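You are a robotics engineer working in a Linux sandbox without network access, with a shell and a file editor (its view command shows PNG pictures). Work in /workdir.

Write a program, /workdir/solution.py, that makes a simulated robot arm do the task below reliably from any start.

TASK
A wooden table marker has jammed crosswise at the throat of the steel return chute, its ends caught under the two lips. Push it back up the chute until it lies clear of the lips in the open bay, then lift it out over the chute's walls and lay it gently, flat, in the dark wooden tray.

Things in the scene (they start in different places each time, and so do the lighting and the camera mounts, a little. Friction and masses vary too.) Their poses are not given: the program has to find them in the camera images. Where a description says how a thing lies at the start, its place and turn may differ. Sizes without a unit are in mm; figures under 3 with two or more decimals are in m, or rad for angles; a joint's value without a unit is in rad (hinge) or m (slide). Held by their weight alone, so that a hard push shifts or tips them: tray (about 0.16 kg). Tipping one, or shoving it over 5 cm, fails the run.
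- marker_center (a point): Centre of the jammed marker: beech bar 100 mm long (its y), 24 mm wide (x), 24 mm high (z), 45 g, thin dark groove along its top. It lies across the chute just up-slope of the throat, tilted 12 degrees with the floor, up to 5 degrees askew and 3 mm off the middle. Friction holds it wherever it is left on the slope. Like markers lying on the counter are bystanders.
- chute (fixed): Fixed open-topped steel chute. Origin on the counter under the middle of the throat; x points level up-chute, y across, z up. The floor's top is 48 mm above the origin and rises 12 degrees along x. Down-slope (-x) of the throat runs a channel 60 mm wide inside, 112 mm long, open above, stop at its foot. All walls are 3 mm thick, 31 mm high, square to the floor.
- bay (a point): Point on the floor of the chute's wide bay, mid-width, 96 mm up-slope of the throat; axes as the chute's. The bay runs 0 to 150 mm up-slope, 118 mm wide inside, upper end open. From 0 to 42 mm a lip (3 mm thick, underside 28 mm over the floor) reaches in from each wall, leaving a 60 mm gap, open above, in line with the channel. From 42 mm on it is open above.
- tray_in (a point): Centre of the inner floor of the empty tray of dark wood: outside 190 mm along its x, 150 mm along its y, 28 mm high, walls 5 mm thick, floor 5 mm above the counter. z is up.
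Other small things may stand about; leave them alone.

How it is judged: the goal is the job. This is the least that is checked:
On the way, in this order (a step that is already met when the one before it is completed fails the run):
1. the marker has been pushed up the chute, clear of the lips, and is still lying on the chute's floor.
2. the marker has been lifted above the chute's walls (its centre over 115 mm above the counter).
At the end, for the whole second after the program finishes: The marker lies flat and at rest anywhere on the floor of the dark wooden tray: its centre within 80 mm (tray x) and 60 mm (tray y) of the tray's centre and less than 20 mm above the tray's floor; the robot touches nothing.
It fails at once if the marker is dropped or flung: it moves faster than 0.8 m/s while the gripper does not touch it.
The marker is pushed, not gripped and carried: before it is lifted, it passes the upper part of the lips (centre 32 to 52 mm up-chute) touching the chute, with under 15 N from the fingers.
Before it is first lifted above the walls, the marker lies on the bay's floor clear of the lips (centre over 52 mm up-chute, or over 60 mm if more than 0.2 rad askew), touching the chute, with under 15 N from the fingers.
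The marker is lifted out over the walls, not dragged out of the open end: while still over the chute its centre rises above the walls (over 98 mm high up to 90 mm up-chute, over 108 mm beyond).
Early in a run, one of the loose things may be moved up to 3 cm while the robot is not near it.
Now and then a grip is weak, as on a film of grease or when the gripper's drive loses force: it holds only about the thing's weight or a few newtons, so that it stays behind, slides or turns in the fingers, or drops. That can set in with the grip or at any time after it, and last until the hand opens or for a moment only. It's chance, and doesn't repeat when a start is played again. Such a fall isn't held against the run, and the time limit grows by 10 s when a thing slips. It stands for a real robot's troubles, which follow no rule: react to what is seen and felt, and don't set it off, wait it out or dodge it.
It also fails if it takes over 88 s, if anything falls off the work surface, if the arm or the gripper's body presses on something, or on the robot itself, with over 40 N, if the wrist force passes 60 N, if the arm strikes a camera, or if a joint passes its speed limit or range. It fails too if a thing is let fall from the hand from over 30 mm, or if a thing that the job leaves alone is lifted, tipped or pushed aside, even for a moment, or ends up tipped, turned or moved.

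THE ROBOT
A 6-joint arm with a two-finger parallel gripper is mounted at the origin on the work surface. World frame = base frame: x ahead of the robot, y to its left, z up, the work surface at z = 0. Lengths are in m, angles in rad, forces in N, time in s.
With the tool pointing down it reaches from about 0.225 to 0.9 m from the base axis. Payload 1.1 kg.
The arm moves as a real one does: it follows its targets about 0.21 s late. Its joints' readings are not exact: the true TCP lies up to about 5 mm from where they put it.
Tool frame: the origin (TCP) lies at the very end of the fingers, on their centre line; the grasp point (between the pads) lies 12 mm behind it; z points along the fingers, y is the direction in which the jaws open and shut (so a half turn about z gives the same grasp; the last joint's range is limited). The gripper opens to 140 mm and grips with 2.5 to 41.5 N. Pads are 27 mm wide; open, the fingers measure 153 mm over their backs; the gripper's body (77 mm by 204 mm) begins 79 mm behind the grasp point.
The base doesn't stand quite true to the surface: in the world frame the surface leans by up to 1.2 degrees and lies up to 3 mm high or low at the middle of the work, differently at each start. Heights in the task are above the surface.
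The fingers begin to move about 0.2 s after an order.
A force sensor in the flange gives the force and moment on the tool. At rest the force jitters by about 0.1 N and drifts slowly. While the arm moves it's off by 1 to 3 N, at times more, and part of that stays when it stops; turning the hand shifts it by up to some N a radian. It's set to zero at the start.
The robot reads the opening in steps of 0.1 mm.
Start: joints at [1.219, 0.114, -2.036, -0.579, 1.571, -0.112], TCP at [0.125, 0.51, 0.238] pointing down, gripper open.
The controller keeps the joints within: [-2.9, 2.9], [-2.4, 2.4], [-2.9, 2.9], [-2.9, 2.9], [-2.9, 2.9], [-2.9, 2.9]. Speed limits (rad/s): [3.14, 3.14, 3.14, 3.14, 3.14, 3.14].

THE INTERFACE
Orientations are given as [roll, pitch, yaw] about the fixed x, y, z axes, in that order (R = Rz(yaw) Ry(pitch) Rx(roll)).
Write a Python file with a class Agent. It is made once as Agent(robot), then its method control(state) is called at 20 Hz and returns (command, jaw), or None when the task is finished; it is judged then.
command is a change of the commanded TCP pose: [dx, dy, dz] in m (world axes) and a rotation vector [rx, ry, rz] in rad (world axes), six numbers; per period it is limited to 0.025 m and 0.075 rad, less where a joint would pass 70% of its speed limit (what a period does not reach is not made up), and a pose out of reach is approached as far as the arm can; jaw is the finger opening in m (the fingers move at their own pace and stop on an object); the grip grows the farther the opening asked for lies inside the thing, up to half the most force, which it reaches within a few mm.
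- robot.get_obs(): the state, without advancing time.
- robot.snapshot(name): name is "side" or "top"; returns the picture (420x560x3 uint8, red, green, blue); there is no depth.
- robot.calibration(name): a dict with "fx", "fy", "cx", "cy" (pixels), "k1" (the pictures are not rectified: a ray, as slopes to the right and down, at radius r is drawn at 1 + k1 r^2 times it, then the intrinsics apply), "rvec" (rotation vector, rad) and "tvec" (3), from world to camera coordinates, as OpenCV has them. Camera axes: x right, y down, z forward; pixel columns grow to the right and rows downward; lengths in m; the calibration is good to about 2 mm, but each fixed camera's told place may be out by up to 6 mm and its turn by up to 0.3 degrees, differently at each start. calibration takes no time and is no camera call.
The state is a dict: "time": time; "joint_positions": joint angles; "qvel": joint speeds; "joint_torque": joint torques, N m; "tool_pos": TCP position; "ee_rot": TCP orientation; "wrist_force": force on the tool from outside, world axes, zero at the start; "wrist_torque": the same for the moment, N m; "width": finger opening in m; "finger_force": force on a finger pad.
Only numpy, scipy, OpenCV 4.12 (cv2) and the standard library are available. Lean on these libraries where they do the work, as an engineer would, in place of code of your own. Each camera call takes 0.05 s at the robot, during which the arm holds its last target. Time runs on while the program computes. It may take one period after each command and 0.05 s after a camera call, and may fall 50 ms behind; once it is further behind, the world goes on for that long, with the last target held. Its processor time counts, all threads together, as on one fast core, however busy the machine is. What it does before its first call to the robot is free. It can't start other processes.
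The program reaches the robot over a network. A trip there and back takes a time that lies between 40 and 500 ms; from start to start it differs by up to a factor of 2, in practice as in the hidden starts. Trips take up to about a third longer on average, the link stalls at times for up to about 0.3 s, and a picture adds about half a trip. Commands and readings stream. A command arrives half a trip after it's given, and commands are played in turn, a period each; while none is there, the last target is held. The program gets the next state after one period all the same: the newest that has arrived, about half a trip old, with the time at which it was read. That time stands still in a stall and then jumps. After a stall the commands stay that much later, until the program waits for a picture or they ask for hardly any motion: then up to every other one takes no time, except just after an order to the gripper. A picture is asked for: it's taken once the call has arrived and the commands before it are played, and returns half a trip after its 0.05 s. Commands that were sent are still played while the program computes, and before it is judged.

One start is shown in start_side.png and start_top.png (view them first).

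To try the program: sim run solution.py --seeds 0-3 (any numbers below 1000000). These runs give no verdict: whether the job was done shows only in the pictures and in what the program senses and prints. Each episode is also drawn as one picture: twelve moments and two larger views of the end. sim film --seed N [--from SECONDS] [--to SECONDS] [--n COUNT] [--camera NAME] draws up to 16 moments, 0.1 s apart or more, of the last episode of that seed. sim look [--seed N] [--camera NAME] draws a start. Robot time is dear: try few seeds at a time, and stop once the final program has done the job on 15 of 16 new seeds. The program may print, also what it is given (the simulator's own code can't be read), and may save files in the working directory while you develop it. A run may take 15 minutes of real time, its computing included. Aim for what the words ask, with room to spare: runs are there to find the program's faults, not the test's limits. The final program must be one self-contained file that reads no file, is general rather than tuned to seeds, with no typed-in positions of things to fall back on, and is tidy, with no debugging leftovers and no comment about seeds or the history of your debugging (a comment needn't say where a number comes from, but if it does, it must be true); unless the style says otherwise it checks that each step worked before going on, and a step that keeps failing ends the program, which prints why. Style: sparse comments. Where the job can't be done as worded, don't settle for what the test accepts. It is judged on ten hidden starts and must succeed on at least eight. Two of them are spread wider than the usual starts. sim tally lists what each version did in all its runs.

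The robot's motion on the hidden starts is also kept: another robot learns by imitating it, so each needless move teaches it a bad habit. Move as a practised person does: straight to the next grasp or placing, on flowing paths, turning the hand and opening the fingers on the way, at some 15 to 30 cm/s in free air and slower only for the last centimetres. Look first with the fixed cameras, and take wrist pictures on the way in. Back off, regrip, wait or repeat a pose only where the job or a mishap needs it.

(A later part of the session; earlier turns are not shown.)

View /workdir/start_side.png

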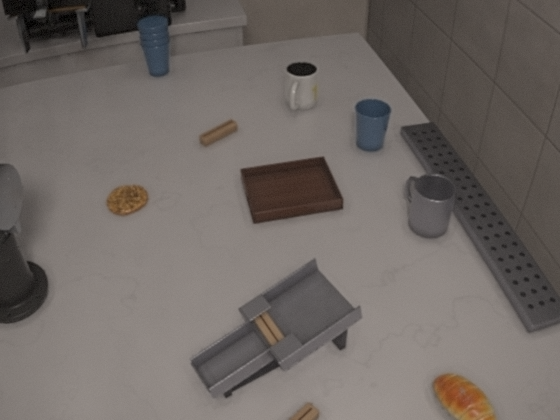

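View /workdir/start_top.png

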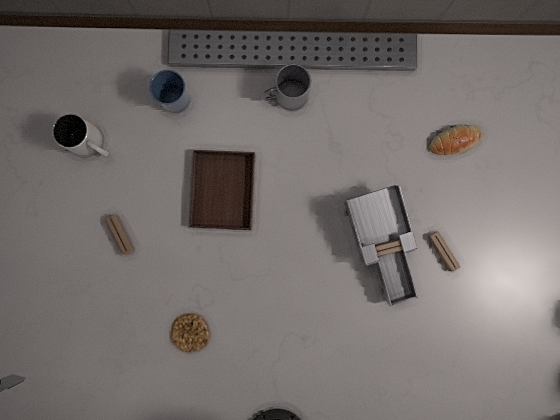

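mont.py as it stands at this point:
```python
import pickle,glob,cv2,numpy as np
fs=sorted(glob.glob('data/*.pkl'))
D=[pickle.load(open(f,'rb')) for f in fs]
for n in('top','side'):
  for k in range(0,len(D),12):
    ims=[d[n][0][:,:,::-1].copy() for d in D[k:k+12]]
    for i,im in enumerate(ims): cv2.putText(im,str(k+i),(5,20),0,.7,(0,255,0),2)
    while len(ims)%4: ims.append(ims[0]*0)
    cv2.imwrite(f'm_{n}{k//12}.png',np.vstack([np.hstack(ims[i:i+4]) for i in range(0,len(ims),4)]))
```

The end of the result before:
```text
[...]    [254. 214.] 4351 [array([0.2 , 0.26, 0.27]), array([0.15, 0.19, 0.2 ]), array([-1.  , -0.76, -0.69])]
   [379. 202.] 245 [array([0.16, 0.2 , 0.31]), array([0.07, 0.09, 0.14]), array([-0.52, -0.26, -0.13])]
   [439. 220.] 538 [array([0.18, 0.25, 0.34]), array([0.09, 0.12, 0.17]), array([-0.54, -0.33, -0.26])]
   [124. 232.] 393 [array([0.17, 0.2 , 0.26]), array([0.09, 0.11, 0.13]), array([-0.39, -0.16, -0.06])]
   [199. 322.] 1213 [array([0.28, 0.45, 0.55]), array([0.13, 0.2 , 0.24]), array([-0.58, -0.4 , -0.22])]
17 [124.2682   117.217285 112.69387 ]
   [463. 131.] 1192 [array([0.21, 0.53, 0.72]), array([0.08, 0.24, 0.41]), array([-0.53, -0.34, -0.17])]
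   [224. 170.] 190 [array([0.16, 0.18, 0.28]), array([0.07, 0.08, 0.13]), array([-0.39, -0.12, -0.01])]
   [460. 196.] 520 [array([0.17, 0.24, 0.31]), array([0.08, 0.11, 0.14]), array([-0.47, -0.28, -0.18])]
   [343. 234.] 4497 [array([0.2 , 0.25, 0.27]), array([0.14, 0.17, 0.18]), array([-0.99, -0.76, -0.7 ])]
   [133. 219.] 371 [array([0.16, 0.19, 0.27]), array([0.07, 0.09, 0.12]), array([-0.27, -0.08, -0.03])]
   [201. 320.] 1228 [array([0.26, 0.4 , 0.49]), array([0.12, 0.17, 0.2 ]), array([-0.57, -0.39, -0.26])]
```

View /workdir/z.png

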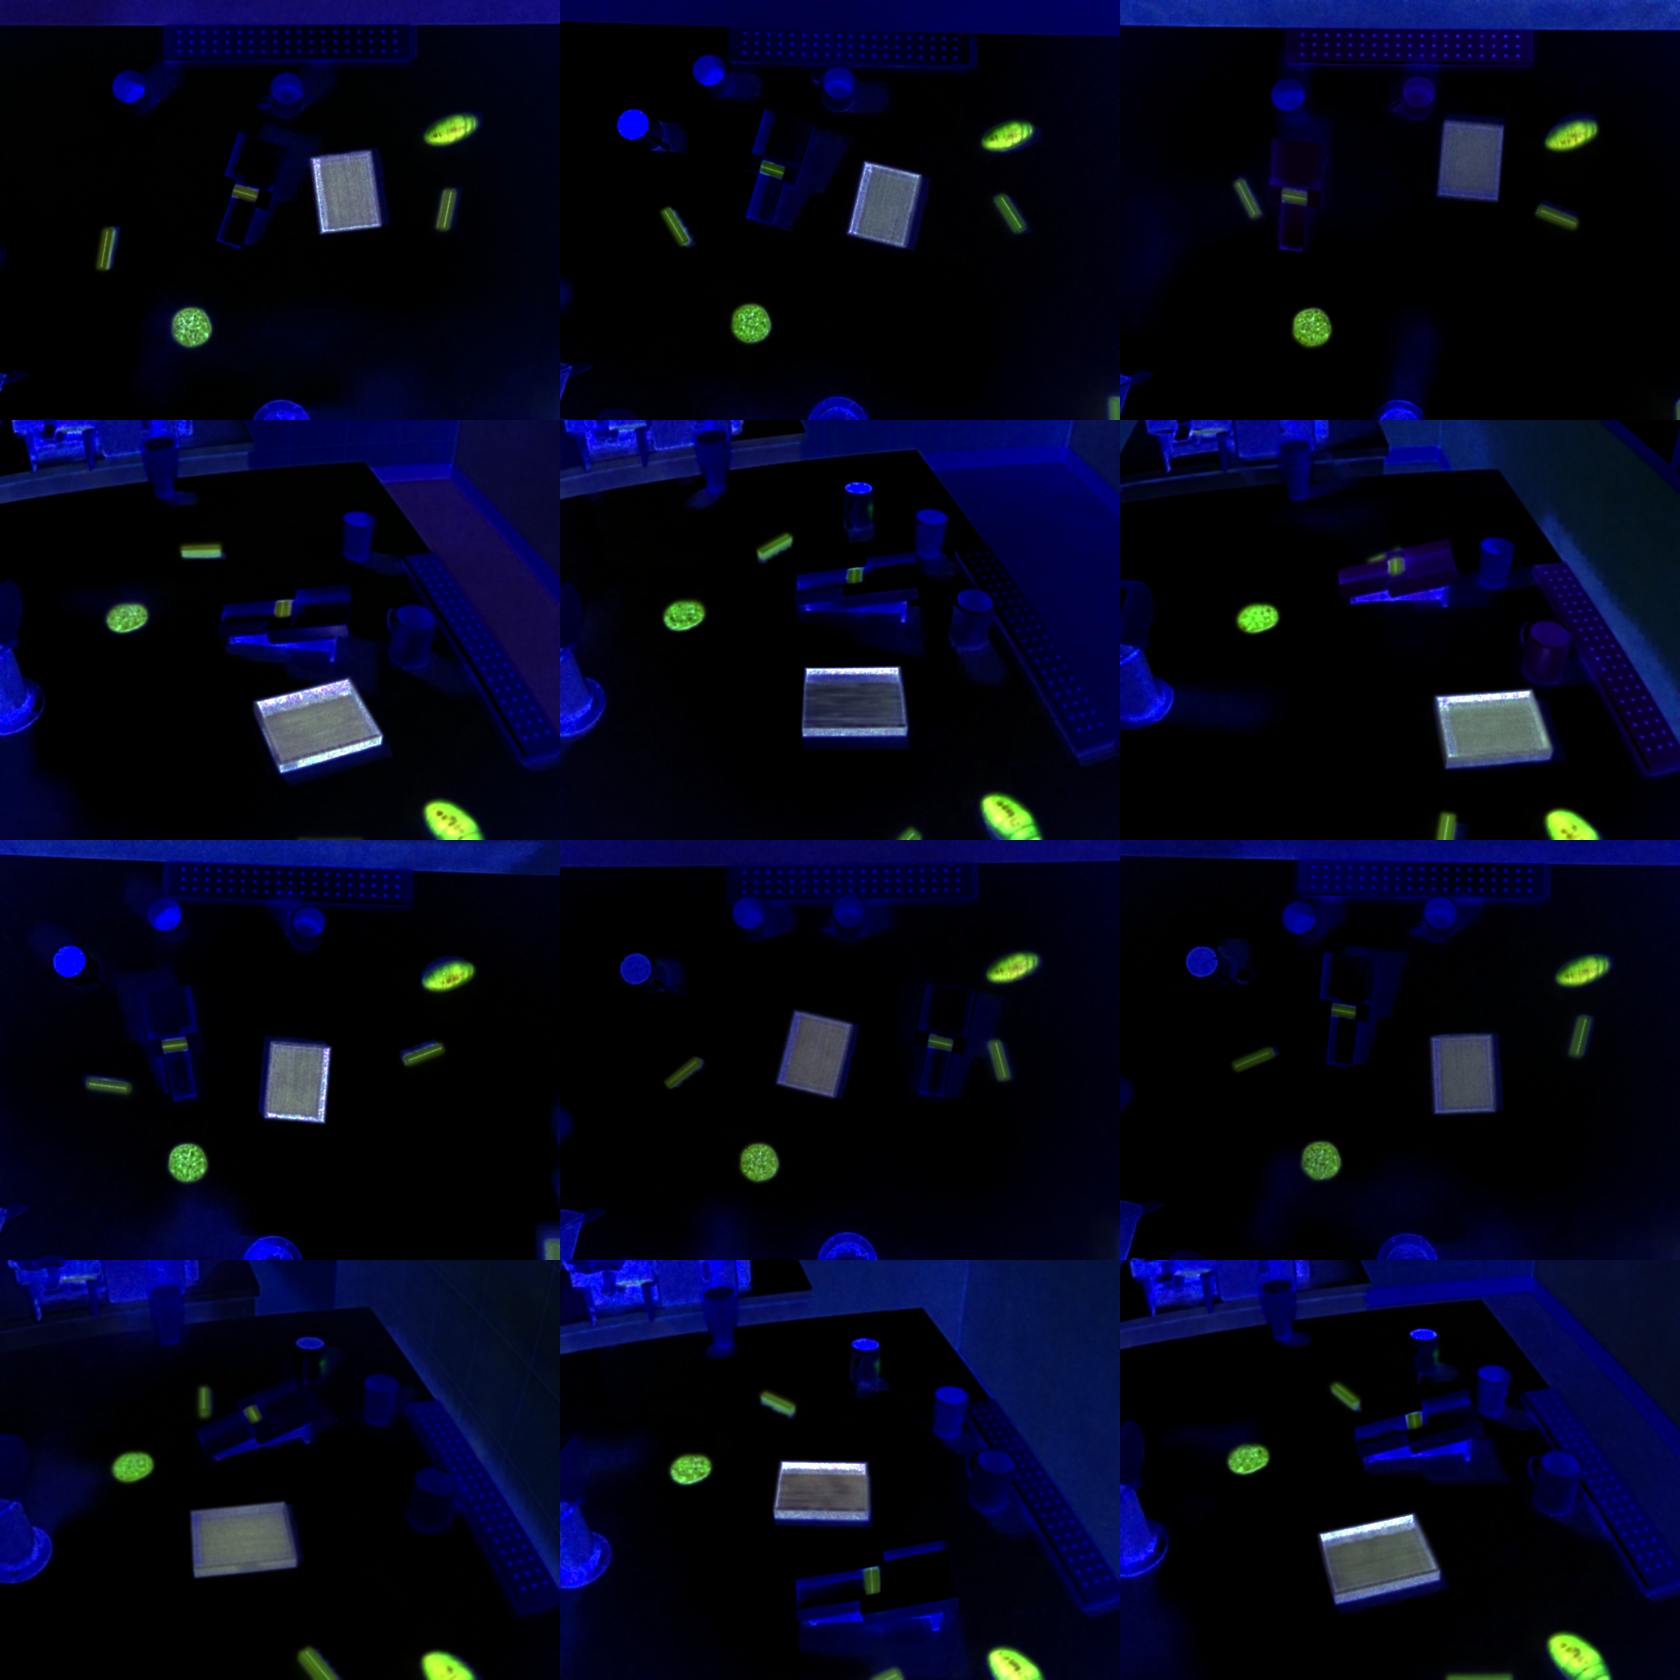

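```bash
cd /workdir; cat > vis.py <<'E'
import itertools

import cv2
import numpy as np
from scipy.optimize import minimize
from scipy.spatial.transform import Rotation

cv2.setNumThreads(1)

SLOPE = np.radians(12)
THROAT_Z = 0.048
BAR = np.array([0.012, 0.050, 0.012])
TRAY = np.array([0.095, 0.075, 0.014])
TRAY_FLOOR = 0.005
UP = np.array([0.0, 0.0, 1.0])
CORNERS = np.array(list(itertools.product((-1, 1), repeat=3)))


def mirrored(rows):
    """Rows of (x, y, z, x, y, z) in mm, with their mirror images in y, as point pairs in m."""
    pairs = np.array(rows, float).reshape(-1, 2, 3) / 1000
    return np.concatenate([pairs, pairs * [1, -1, 1]])


# The chute, in a frame on its floor at the throat with x up the slope.
CHUTE_BOXES = np.sort(mirrored([
    (0, 0, -3, 150, 62, 0), (-115, 0, -3, 0, 33, 0), (0, 59, 0, 150, 62, 31),
    (-115, 30, 0, 0, 33, 31), (-3, 30, -3, 0, 62, 31), (0, 30, 28, 42, 62, 31),
    (-115, 0, 0, -112, 33, 31)]), axis=1)
CHUTE_EDGES = mirrored([
    (42, 60.5, 31, 150, 60.5, 31), (-3, 62, 31, 42, 62, 31), (-3, 30, 31, 42, 30, 31),
    (-3, 33, 31, -3, 62, 31), (42, 30, 31, 42, 59, 31), (-113, 31.5, 31, -3, 31.5, 31),
    (-113.5, 0, 31, -113.5, 31, 31), (150, 0, 0, 150, 60, 0), (150, 60.5, 0, 150, 60.5, 31),
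    (0, 62, -3, 150, 62, -3), (-115, 33, -3, -3, 33, -3), (-115, 33, 0, -115, 33, 31)])
TRAY_BOXES = np.sort(mirrored([
    (-95, 0, 0, 95, 75, 5), (-95, 70, 0, 95, 75, 28), (-95, 0, 0, -90, 75, 28),
    (90, 0, 0, 95, 75, 28)]), axis=1)


class Failure(Exception):
    pass


class Pose:
    def __init__(self, p, yaw=0.0, pitch=0.0, roll=0.0):
        self.p, self.yaw = np.array(p, float), yaw
        self.R = Rotation.from_euler("xyz", [roll, pitch, yaw]).as_matrix()

    def world(self, local):
        return np.asarray(local) @ self.R.T + self.p

    def local(self, world):
        return (np.asarray(world) - self.p) @ self.R


def chute_pose(x, y, yaw):
    return Pose([x, y, THROAT_Z], yaw, -SLOPE)


def sample(image, px):
    flat = np.asarray(px, np.float32).reshape(1, -1, 2)
    values = cv2.remap(image, flat, None, cv2.INTER_LINEAR)
    return values.reshape(px.shape[:-1] + image.shape[2:])


def climb(score, start, steps, evaluations=150):
    start, steps = np.array(start, float), np.array(steps, float)
    simplex = np.vstack([np.zeros(len(start)), np.eye(len(start))])
    best = minimize(lambda u: -score(start + u * steps), simplex[0], method="Nelder-Mead",
                    options=dict(initial_simplex=simplex, xatol=0.05, fatol=1, maxfev=evaluations))
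    return start + best.x * steps, -best.fun


class View:
    """One picture, its camera model and its colour maps."""

    def __init__(self, image, calib, shift=(0, 0, 0)):
        self.f = np.array([calib["fx"], calib["fy"]])
        self.c = np.array([calib["cx"], calib["cy"]])
        self.k1 = calib["k1"]
        self.R = Rotation.from_rotvec(calib["rvec"]).as_matrix()
        self.eye = -self.R.T @ calib["tvec"] + shift
        rgb = cv2.GaussianBlur(image.astype(np.float32), (0, 0), 0.7) + 4
        counter = np.median(rgb[90:360:6, 70:470:6].reshape(-1, 3), axis=0)
        self.log = np.log(rgb / counter)
        r, g, b = cv2.split(self.log)
        light = (r + g + b) / 3
        yellow = np.exp(g) - np.exp(b)
        self.beech = ramp(r - b, 0.06, 0.16) * ramp(light + 4 * yellow, -0.6, -0.35)
        self.dark_wood = ramp(r - g, 0.03, 0.09) * ramp(-light, 0.3, 0.65) * (1 - self.beech)

    def project(self, points):
        q = (points - self.eye) @ self.R.T
        ray = q[..., :2] / q[..., 2:]
        return ray * (1 + self.k1 * (ray ** 2).sum(-1, keepdims=True)) * self.f + self.c

    def at_height(self, px, z):
        K = np.array([[self.f[0], 0, self.c[0]], [0, self.f[1], self.c[1]], [0, 0, 1]])
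        ray = cv2.undistortPoints(np.reshape(px, (-1, 1, 2)).astype(float), K,
                                  np.array([self.k1, 0, 0, 0]))[:, 0]
        ray = np.c_[ray, np.ones(len(ray))] @ self.R
        return self.eye + ray * (z - self.eye[2]) / ray[:, 2:]

    def patches(self, colour, z):
        """(centre, length, width, heading of the long side) of each patch, taken at height z."""
        mask = cv2.morphologyEx((colour > 0.5).astype(np.uint8), cv2.MORPH_CLOSE, np.ones((3, 3)))
        found = []
        for contour in cv2.findContours(mask, cv2.RETR_EXTERNAL, cv2.CHAIN_APPROX_NONE)[0]:
            if cv2.contourArea(contour) > 40:
                points = self.at_height(contour, z)[:, :2].astype(np.float32)
                centre, (a, b), angle = cv2.minAreaRect(points)
                found.append((np.array([*centre, z]), max(a, b), min(a, b),
                              np.radians(angle + (90 if a < b else 0))))
        return found

    def outline_contrast(self, colour, pose, half):
        """How much more of the colour lies just inside a box's outline than just outside."""
        corners = self.project(pose.world(CORNERS * half)).astype(np.float32)
        hull = cv2.convexHull(corners)[:, 0]
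        side = np.roll(hull, -1, axis=0) - hull
        length = np.linalg.norm(side, axis=1)
        out = (side[:, ::-1] * [1, -1] / (length[:, None] + 1e-6))[:, None]
        rim = hull[:, None] + side[:, None] * np.linspace(0.04, 0.96, 16)[:, None]
        band = sample(colour, rim + out * np.array([-3, -1, 1, 3])[:, None, None, None])
        return (band[0] + band[1] - band[2] - band[3]).mean(1) @ length / length.sum() / 2


def ramp(x, low, high):
    return np.clip((x - low) / (high - low), 0, 1)


class ChuteMatcher:
    """Scores a chute pose by the picture's gradients across the edges the camera can see."""

    def __init__(self, view):
        self.view = view
        gx, gy = (cv2.Sobel(view.log, cv2.CV_32F, *d, scale=1 / 8) for d in ((1, 0), (0, 1)))
        mean = np.full((1, 3), 1 / 3)
        self.tensor = cv2.merge([cv2.transform(a, mean) for a in (gx * gx, gx * gy, gy * gy)])
        self.points = np.concatenate([
            np.linspace(a, b, int(np.linalg.norm(b - a) / 0.005) + 2)[1:-1].reshape(-1, 1, 3)
            + np.outer([0, 0.001], (b - a) / np.linalg.norm(b - a)) for a, b in CHUTE_EDGES])

    def visible(self, pose):
        start = self.points[:, 0]
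        ray = pose.local(self.view.eye) - start
        ray /= np.linalg.norm(ray, axis=1, keepdims=True)
        t = (CHUTE_BOXES[None] - start[:, None, None]) / (ray[:, None, None] + 1e-12)
        enter, leave = t.min(2).max(2), t.max(2).min(2)
        return self.points[~((leave > enter) & (leave > 0.005)).any(1)]

    def score(self, pose, points, slides=np.zeros((1, 2))):
        px = self.view.project(pose.world(points))
        tx, ty = (px[:, 1] - px[:, 0]).T
        xx, xy, yy = sample(self.tensor, px[:, 0] + slides[:, None]).transpose(2, 0, 1)
        across = (xx * ty ** 2 - 2 * xy * tx * ty + yy * tx ** 2) / (tx ** 2 + ty ** 2)
        strength = np.sqrt(np.maximum(2 * across - xx - yy, 0))
        return (strength / (strength + 0.04)).mean(1)

    def search(self, origins, reach):
        """The best of some (x, y, yaw), each also slid by up to `reach` pixels, refined."""
        slides = np.array(list(itertools.product(np.arange(-reach, reach + 0.1, 1.5), repeat=2)))
        points = self.visible(chute_pose(*origins[len(origins) // 2]))
        scores = np.array([self.score(chute_pose(*o), points[::2], slides) for o in origins])
        i, j = np.unravel_index(scores.argmax(), scores.shape)
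        px = self.view.project(chute_pose(*origins[i]).p) + slides[j]
        start = [*self.view.at_height(px, THROAT_Z)[0, :2], origins[i][2]]
        return climb(lambda q: self.score(chute_pose(*q), points)[0], start, [0.002, 0.002, 0.02], 60)


def find_chute(top, side):
    """The chute's pose, and the shift of each camera that makes it agree with that pose."""
    matcher, fits = ChuteMatcher(top), []
    for centre, length, width, heading in top.patches(top.beech, THROAT_Z + 0.027):
        if 0.04 < length < 0.075 and 0.012 < width < 0.04:
            for yaw in (heading - np.pi / 2, heading + np.pi / 2):
                origins = [(*(centre[:2] - s * np.array([np.cos(a), np.sin(a)])), a)
                           for s in (0.010, 0.022, 0.034) for a in yaw + np.linspace(-0.2, 0.2, 11)]
                fits.append((*matcher.search(origins, 3), centre))
    if not fits:
        raise Failure("no marker is seen between the chute's lips")
    above, quality, marker = max(fits, key=lambda fit: fit[1])
    aslant, side_quality = ChuteMatcher(side).search([above], 12)
    return above, quality, marker, aslant, side_quality, [round(f[1],2) for f in fits]


def tray_pose(x, y, yaw):
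    return Pose([x, y, 0], yaw)


def fit_tray(views, start):
    def score(q):
        pose = Pose([q[0], q[1], TRAY[2]], q[2])
        return sum(v.outline_contrast(v.dark_wood, pose, TRAY) for v in views)
    return climb(score, start, [0.004, 0.004, 0.03], 80)


def find_tray(top):
    fits = [fit_tray([top], [*centre[:2], heading])
            for centre, length, width, heading in top.patches(top.dark_wood, 0.02)
            if 0.16 < length < 0.24 and 0.12 < width < 0.19]
    return max(fits, key=lambda fit: fit[1])
E
cat > t1.py <<'E'
import pickle,glob,time
from vis import *
np.set_printoptions(precision=1,suppress=True)
D=[pickle.load(open(f,'rb')) for f in sorted(glob.glob('data/*.pkl'))]
T=[];E=[]
for i,d in enumerate(D):
    t=time.process_time()
    top,side=View(d['top'][0],d['ctop']),View(d['side'][0],d['cside'])
    t1=time.process_time()
    a,q,m,b,q2,al=find_chute(top,side)
    t2=time.process_time()
    tr,tq=find_tray(top); tr2,tq2=fit_tray([side],tr)
    k=np.array([1e3,1e3,57.3]);E.append((b-a)*k)
    print(i,a*k,(b-a)*k,'%.2f %.2f'%(q,q2),[float(x) for x in al],chute_pose(*a).local(m)*1e3,'tray',tr*k,(tr2-tr)*k,'%.2f %.2f'%(tq,tq2),'t %.2f %.2f %.2f'%(t1-t,t2-t1,time.process_time()-t2))
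    col=[]
    for v,n,p in((top,'top',a),(side,'side',b)):
        P=chute_pose(*p);c=v.project(P.world([.02,0,.01])).round()
        im=cv2.warpAffine(d[n][0][:,:,::-1].copy(),np.array([[2.,0,160-2*c[0]],[0,2,140-2*c[1]]]),(320,280),flags=cv2.INTER_CUBIC)
        for u in v.project(P.world(ChuteMatcher(v).visible(P)[:,0])):
            x,y=((u-c)*2+[160,140]).round().astype(int)
            if 0<=x<320 and 0<=y<280: im[y,x]=(0,255,0)
        col.append(im)
    T.append(np.vstack(col))
print(np.mean(E,0),np.std(E,0))
T.append(T[0]*0)
cv2.imwrite('z.png',np.vstack([np.hstack(T[i:i+7]) for i in (0,7,14)]))
E
python3 t1.py
```

View /workdir/z.png

```text
Traceback (most recent call last):
  File "/workdir/t1.py", line 10, in <module>
    a,q,m,b,q2,al=find_chute(top,side)
                  ~~~~~~~~~~^^^^^^^^^^
  File "/workdir/vis.py", line 183, in find_chute
    aslant, side_quality = ChuteMatcher(side).search([above], 12)
                           ~~~~~~~~~~~~~~~~~~~~~~~~~^^^^^^^^^^^^^
  File "/workdir/vis.py", line 164, in search
    scores = np.array([self.score(chute_pose(*o), points[::2], slides) for o in origins])
                       ~~~~~~~~~~^^^^^^^^^^^^^^^^^^^^^^^^^^^^^^^^^^^^^
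  File "/workdir/vis.py", line 155, in score
    xx, xy, yy = sample(self.tensor, px[:, 0] + slides[:, None]).transpose(2, 0, 1)
                 ~~~~~~^^^^^^^^^^^^^^^^^^^^^^^^^^^^^^^^^^^^^^^^^
  File "/workdir/vis.py", line 62, in sample
    values = cv2.remap(image, flat, None, cv2.INTER_LINEAR)
cv2.error: OpenCV(4.12.0) /io/opencv/modules/imgproc/src/imgwarp.cpp:1713: error: (-215:Assertion failed) dst.cols < SHRT_MAX && dst.rows < SHRT_MAX && src.cols < SHRT_MAX && src.rows < SHRT_MAX in function 'remap'
```

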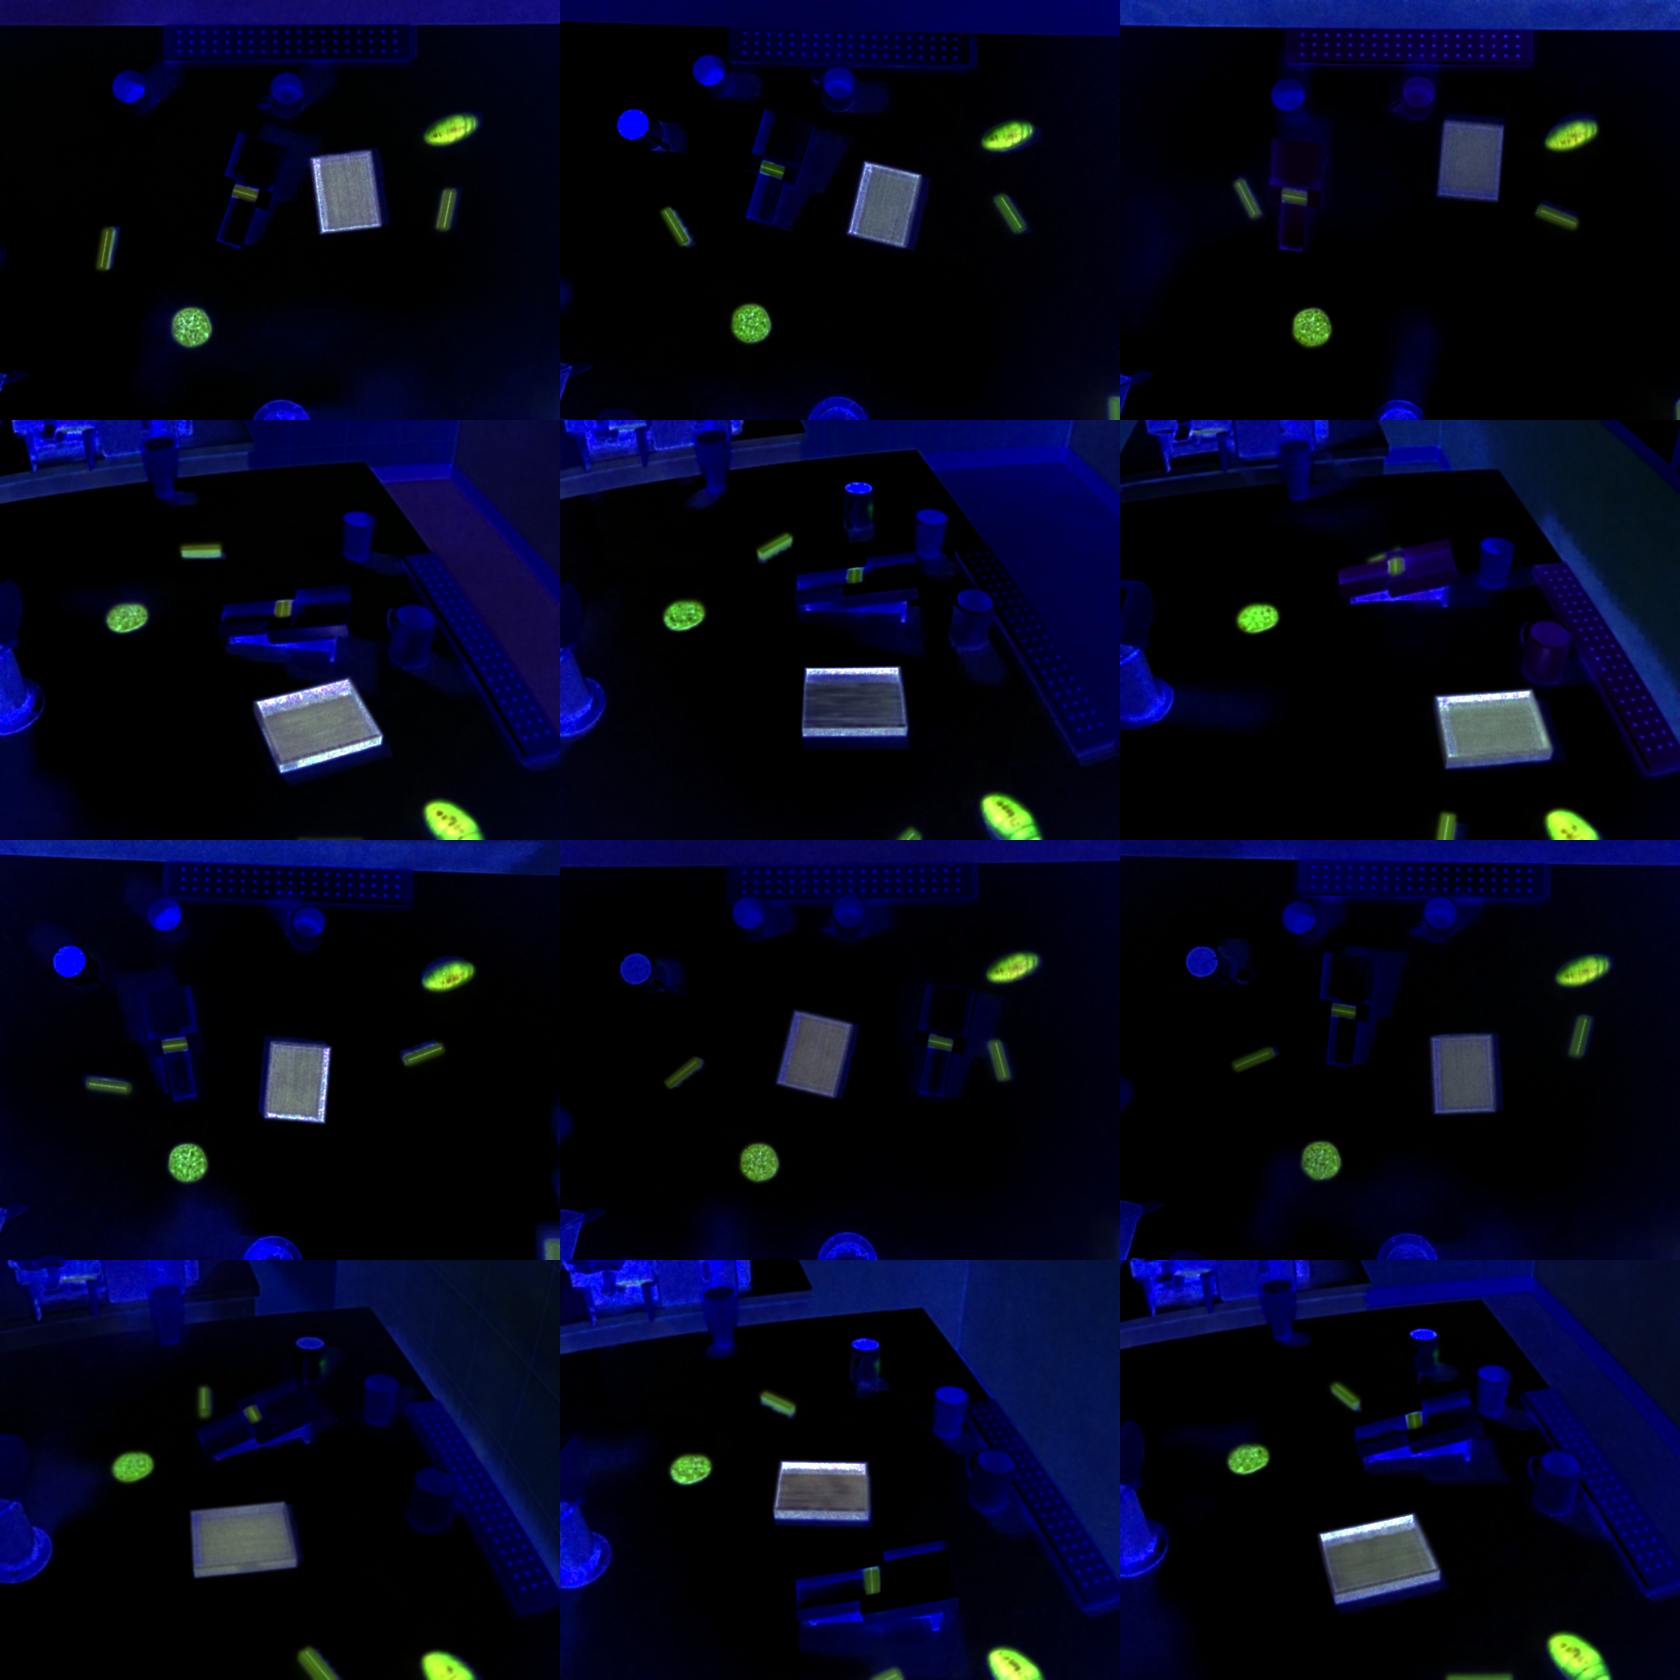

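```bash
cd /workdir; sed -i 's/reshape(1, -1, 2)/reshape(-1, px.shape[-2], 2)/' vis.py; python3 t1.py
```

View /workdir/z.png

```text
0 [550.9  86.4 -19.8] [-6.8 -1.8 -0.4] 0.75 0.74 [0.75, 0.4] [17.9  0.9 23.8] tray [ 571.1 -159.8    6.6] [-7.5 -2.8 -0.5] 0.97 0.89 t 0.03 0.08 0.02
1 [607.7 167.8 -15.7] [-1.2  7.2 -1.9] 0.72 0.76 [0.05, 0.04, 0.72, 0.39] [17.   2.1 24. ] tray [ 546.1 -110.2  167.5] [ 1.   1.5 -0.7] 0.96 0.76 t 0.02 0.13 0.02
2 [ 436.3 -127.7    4. ] [-2.  -3.7 -0.8] 0.70 0.65 [0.7, 0.36] [19.7 -1.  23.4] tray [562.1 177.6 170.3] [-0.7 -4.  -0.2] 0.95 0.78 t 0.02 0.08 0.02
3 [ 581.3 -118.7   18.2] [  3.8 -18.4  -0.7] 0.64 0.68 [0.64, 0.4] [18.1 -1.7 23.8] tray [417.7 201.5 177.2] [  5.8 -13.8  -0.2] 0.92 0.78 t 0.02 0.09 0.02
4 [547.9  82.4 -17.2] [2.1 3.1 0.2] 0.66 0.64 [0.66, 0.38] [17.8  1.5 23.8] tray [ 598.8 -234.   170.3] [ 2.2  1.2 -0.1] 0.88 0.74 t 0.02 0.08 0.02
5 [ 430.4 -201.5   -8.7] [ 0.  -4.3 -0.2] 0.64 0.76 [0.64, 0.41] [18.   0.1 23.8] tray [504.9  88.2 166.9] [-0.4  3.1  0.1] 0.96 0.95 t 0.02 0.09 0.02
6 [ 562.6 -193.5  -11.2] [-2.4  0.6  1.1] 0.65 0.60 [0.65, 0.42] [19.6 -1.6 23.4] tray [415.3 258.6   9.4] [-2.7  9.6  0.5] 0.95 0.94 t 0.02 0.10 0.02
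7 [541.  249.5  -4.2] [ 6.1  8.6 -1.9] 0.57 0.72 [0.57, 0.34] [18.3  0.2 23.7] tray [ 655.1 -174.3  175.4] [ 3.2  4.7 -0.9] 0.81 0.78 t 0.02 0.09 0.02
8 [461.4  -3.4  10.8] [-11.8  -0.8  -0.7] 0.74 0.77 [0.74, 0.41] [19.6  1.2 23.4] tray [480.9 197.1  11.4] [-11.8  -3.2  -1.1] 0.95 0.47 t 0.02 0.09 0.02
9 [513.  239.3  10.5] [-4.  -9.4  0.4] 0.64 0.55 [0.64, 0.37] [17.1  0.8 24. ] tray [446.7 -50.1 176.2] [-1.2 -5.6 -0.2] 0.96 0.75 t 0.02 0.10 0.02
10 [502.8  40.9 -14. ] [-2.3 10.6 -0.2] 0.67 0.63 [0.67, 0.38] [17.3  0.5 23.9] tray [ 471.7 -207.9    9.6] [-2.7  8.2 -0.8] 0.94 0.56 t 0.02 0.09 0.02
11 [484.1  65.6 -20. ] [ 5.5 -2.4  1.9] 0.67 0.57 [0.67, 0.4] [18.  -0.6 23.8] tray [ 392.7 -187.2  169.6] [ 7.4 -0.  -0.1] 0.92 0.69 t 0.02 0.09 0.02
12 [ 433.4 -142.3  -13.5] [-5.6 -0.1  1.5] 0.66 0.62 [0.66, 0.32] [20.   0.2 23.4] tray [472.5 111.5 169.1] [-7.5  0.4  0.4] 0.93 0.80 t 0.02 0.09 0.02
13 [ 522.7 -221.7   -9.7] [-9.3 -1.5 -0.7] 0.66 0.80 [0.66, 0.43] [16.5  0.8 24.1] tray [513.4  76.9 165.7] [-6.9 -0.6 -0.7] 0.95 0.90 t 0.02 0.09 0.02
14 [499.2 -80.2  15.1] [ 0.2 -8.7 -0.3] 0.68 0.61 [0.68, 0.34] [20.5 -0.2 23.3] tray [623.4 201.2   6.3] [-0.3 -9.5 -0.4] 0.90 0.73 t 0.02 0.11 0.03
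15 [480.5 142.2 -17.7] [-1.4 -4.8 -0.6] 0.62 0.72 [0.62, 0.37] [19.7  1.6 23.4] tray [ 474.  -243.7  176. ] [ -3.3 -10.3  -0.3] 0.83 0.81 t 0.02 0.13 0.04
16 [450.6 -78.5  -5.9] [ 4.2  3.1 -0.3] 0.68 0.66 [0.68, 0.4] [19.5 -0.4 23.5] tray [627.9 251.6   9.8] [2.6 1.3 0.5] 0.97 0.86 t 0.02 0.11 0.03
17 [584.  166.5  -5.7] [ 3.1 -5.5  1.2] 0.72 0.74 [0.72, 0.44] [18.   1.  23.8] tray [ 455.1 -123.2    3.1] [ 7.1 -8.4  0.5] 0.86 0.70 t 0.02 0.08 0.02
18 [ 598.8 -121.5  -17.1] [-3.3 -6.  -0.6] 0.69 0.68 [0.69, 0.37] [17.8 -0.9 23.8] tray [516.9 274.8   0.7] [-1.1 -2.6  0.8] 0.86 0.90 t 0.02 0.08 0.02
19 [ 484.1 -167.7  -16.1] [1.  5.9 0.1] 0.69 0.62 [0.69, 0.41] [17.7 -0.3 23.8] tray [574.5 100.6   2.4] [-0.9 10.2  0.5] 0.93 0.90 t 0.02 0.06 0.01
[-1.2 -1.4 -0.1] [4.7 6.7 1. ]
```

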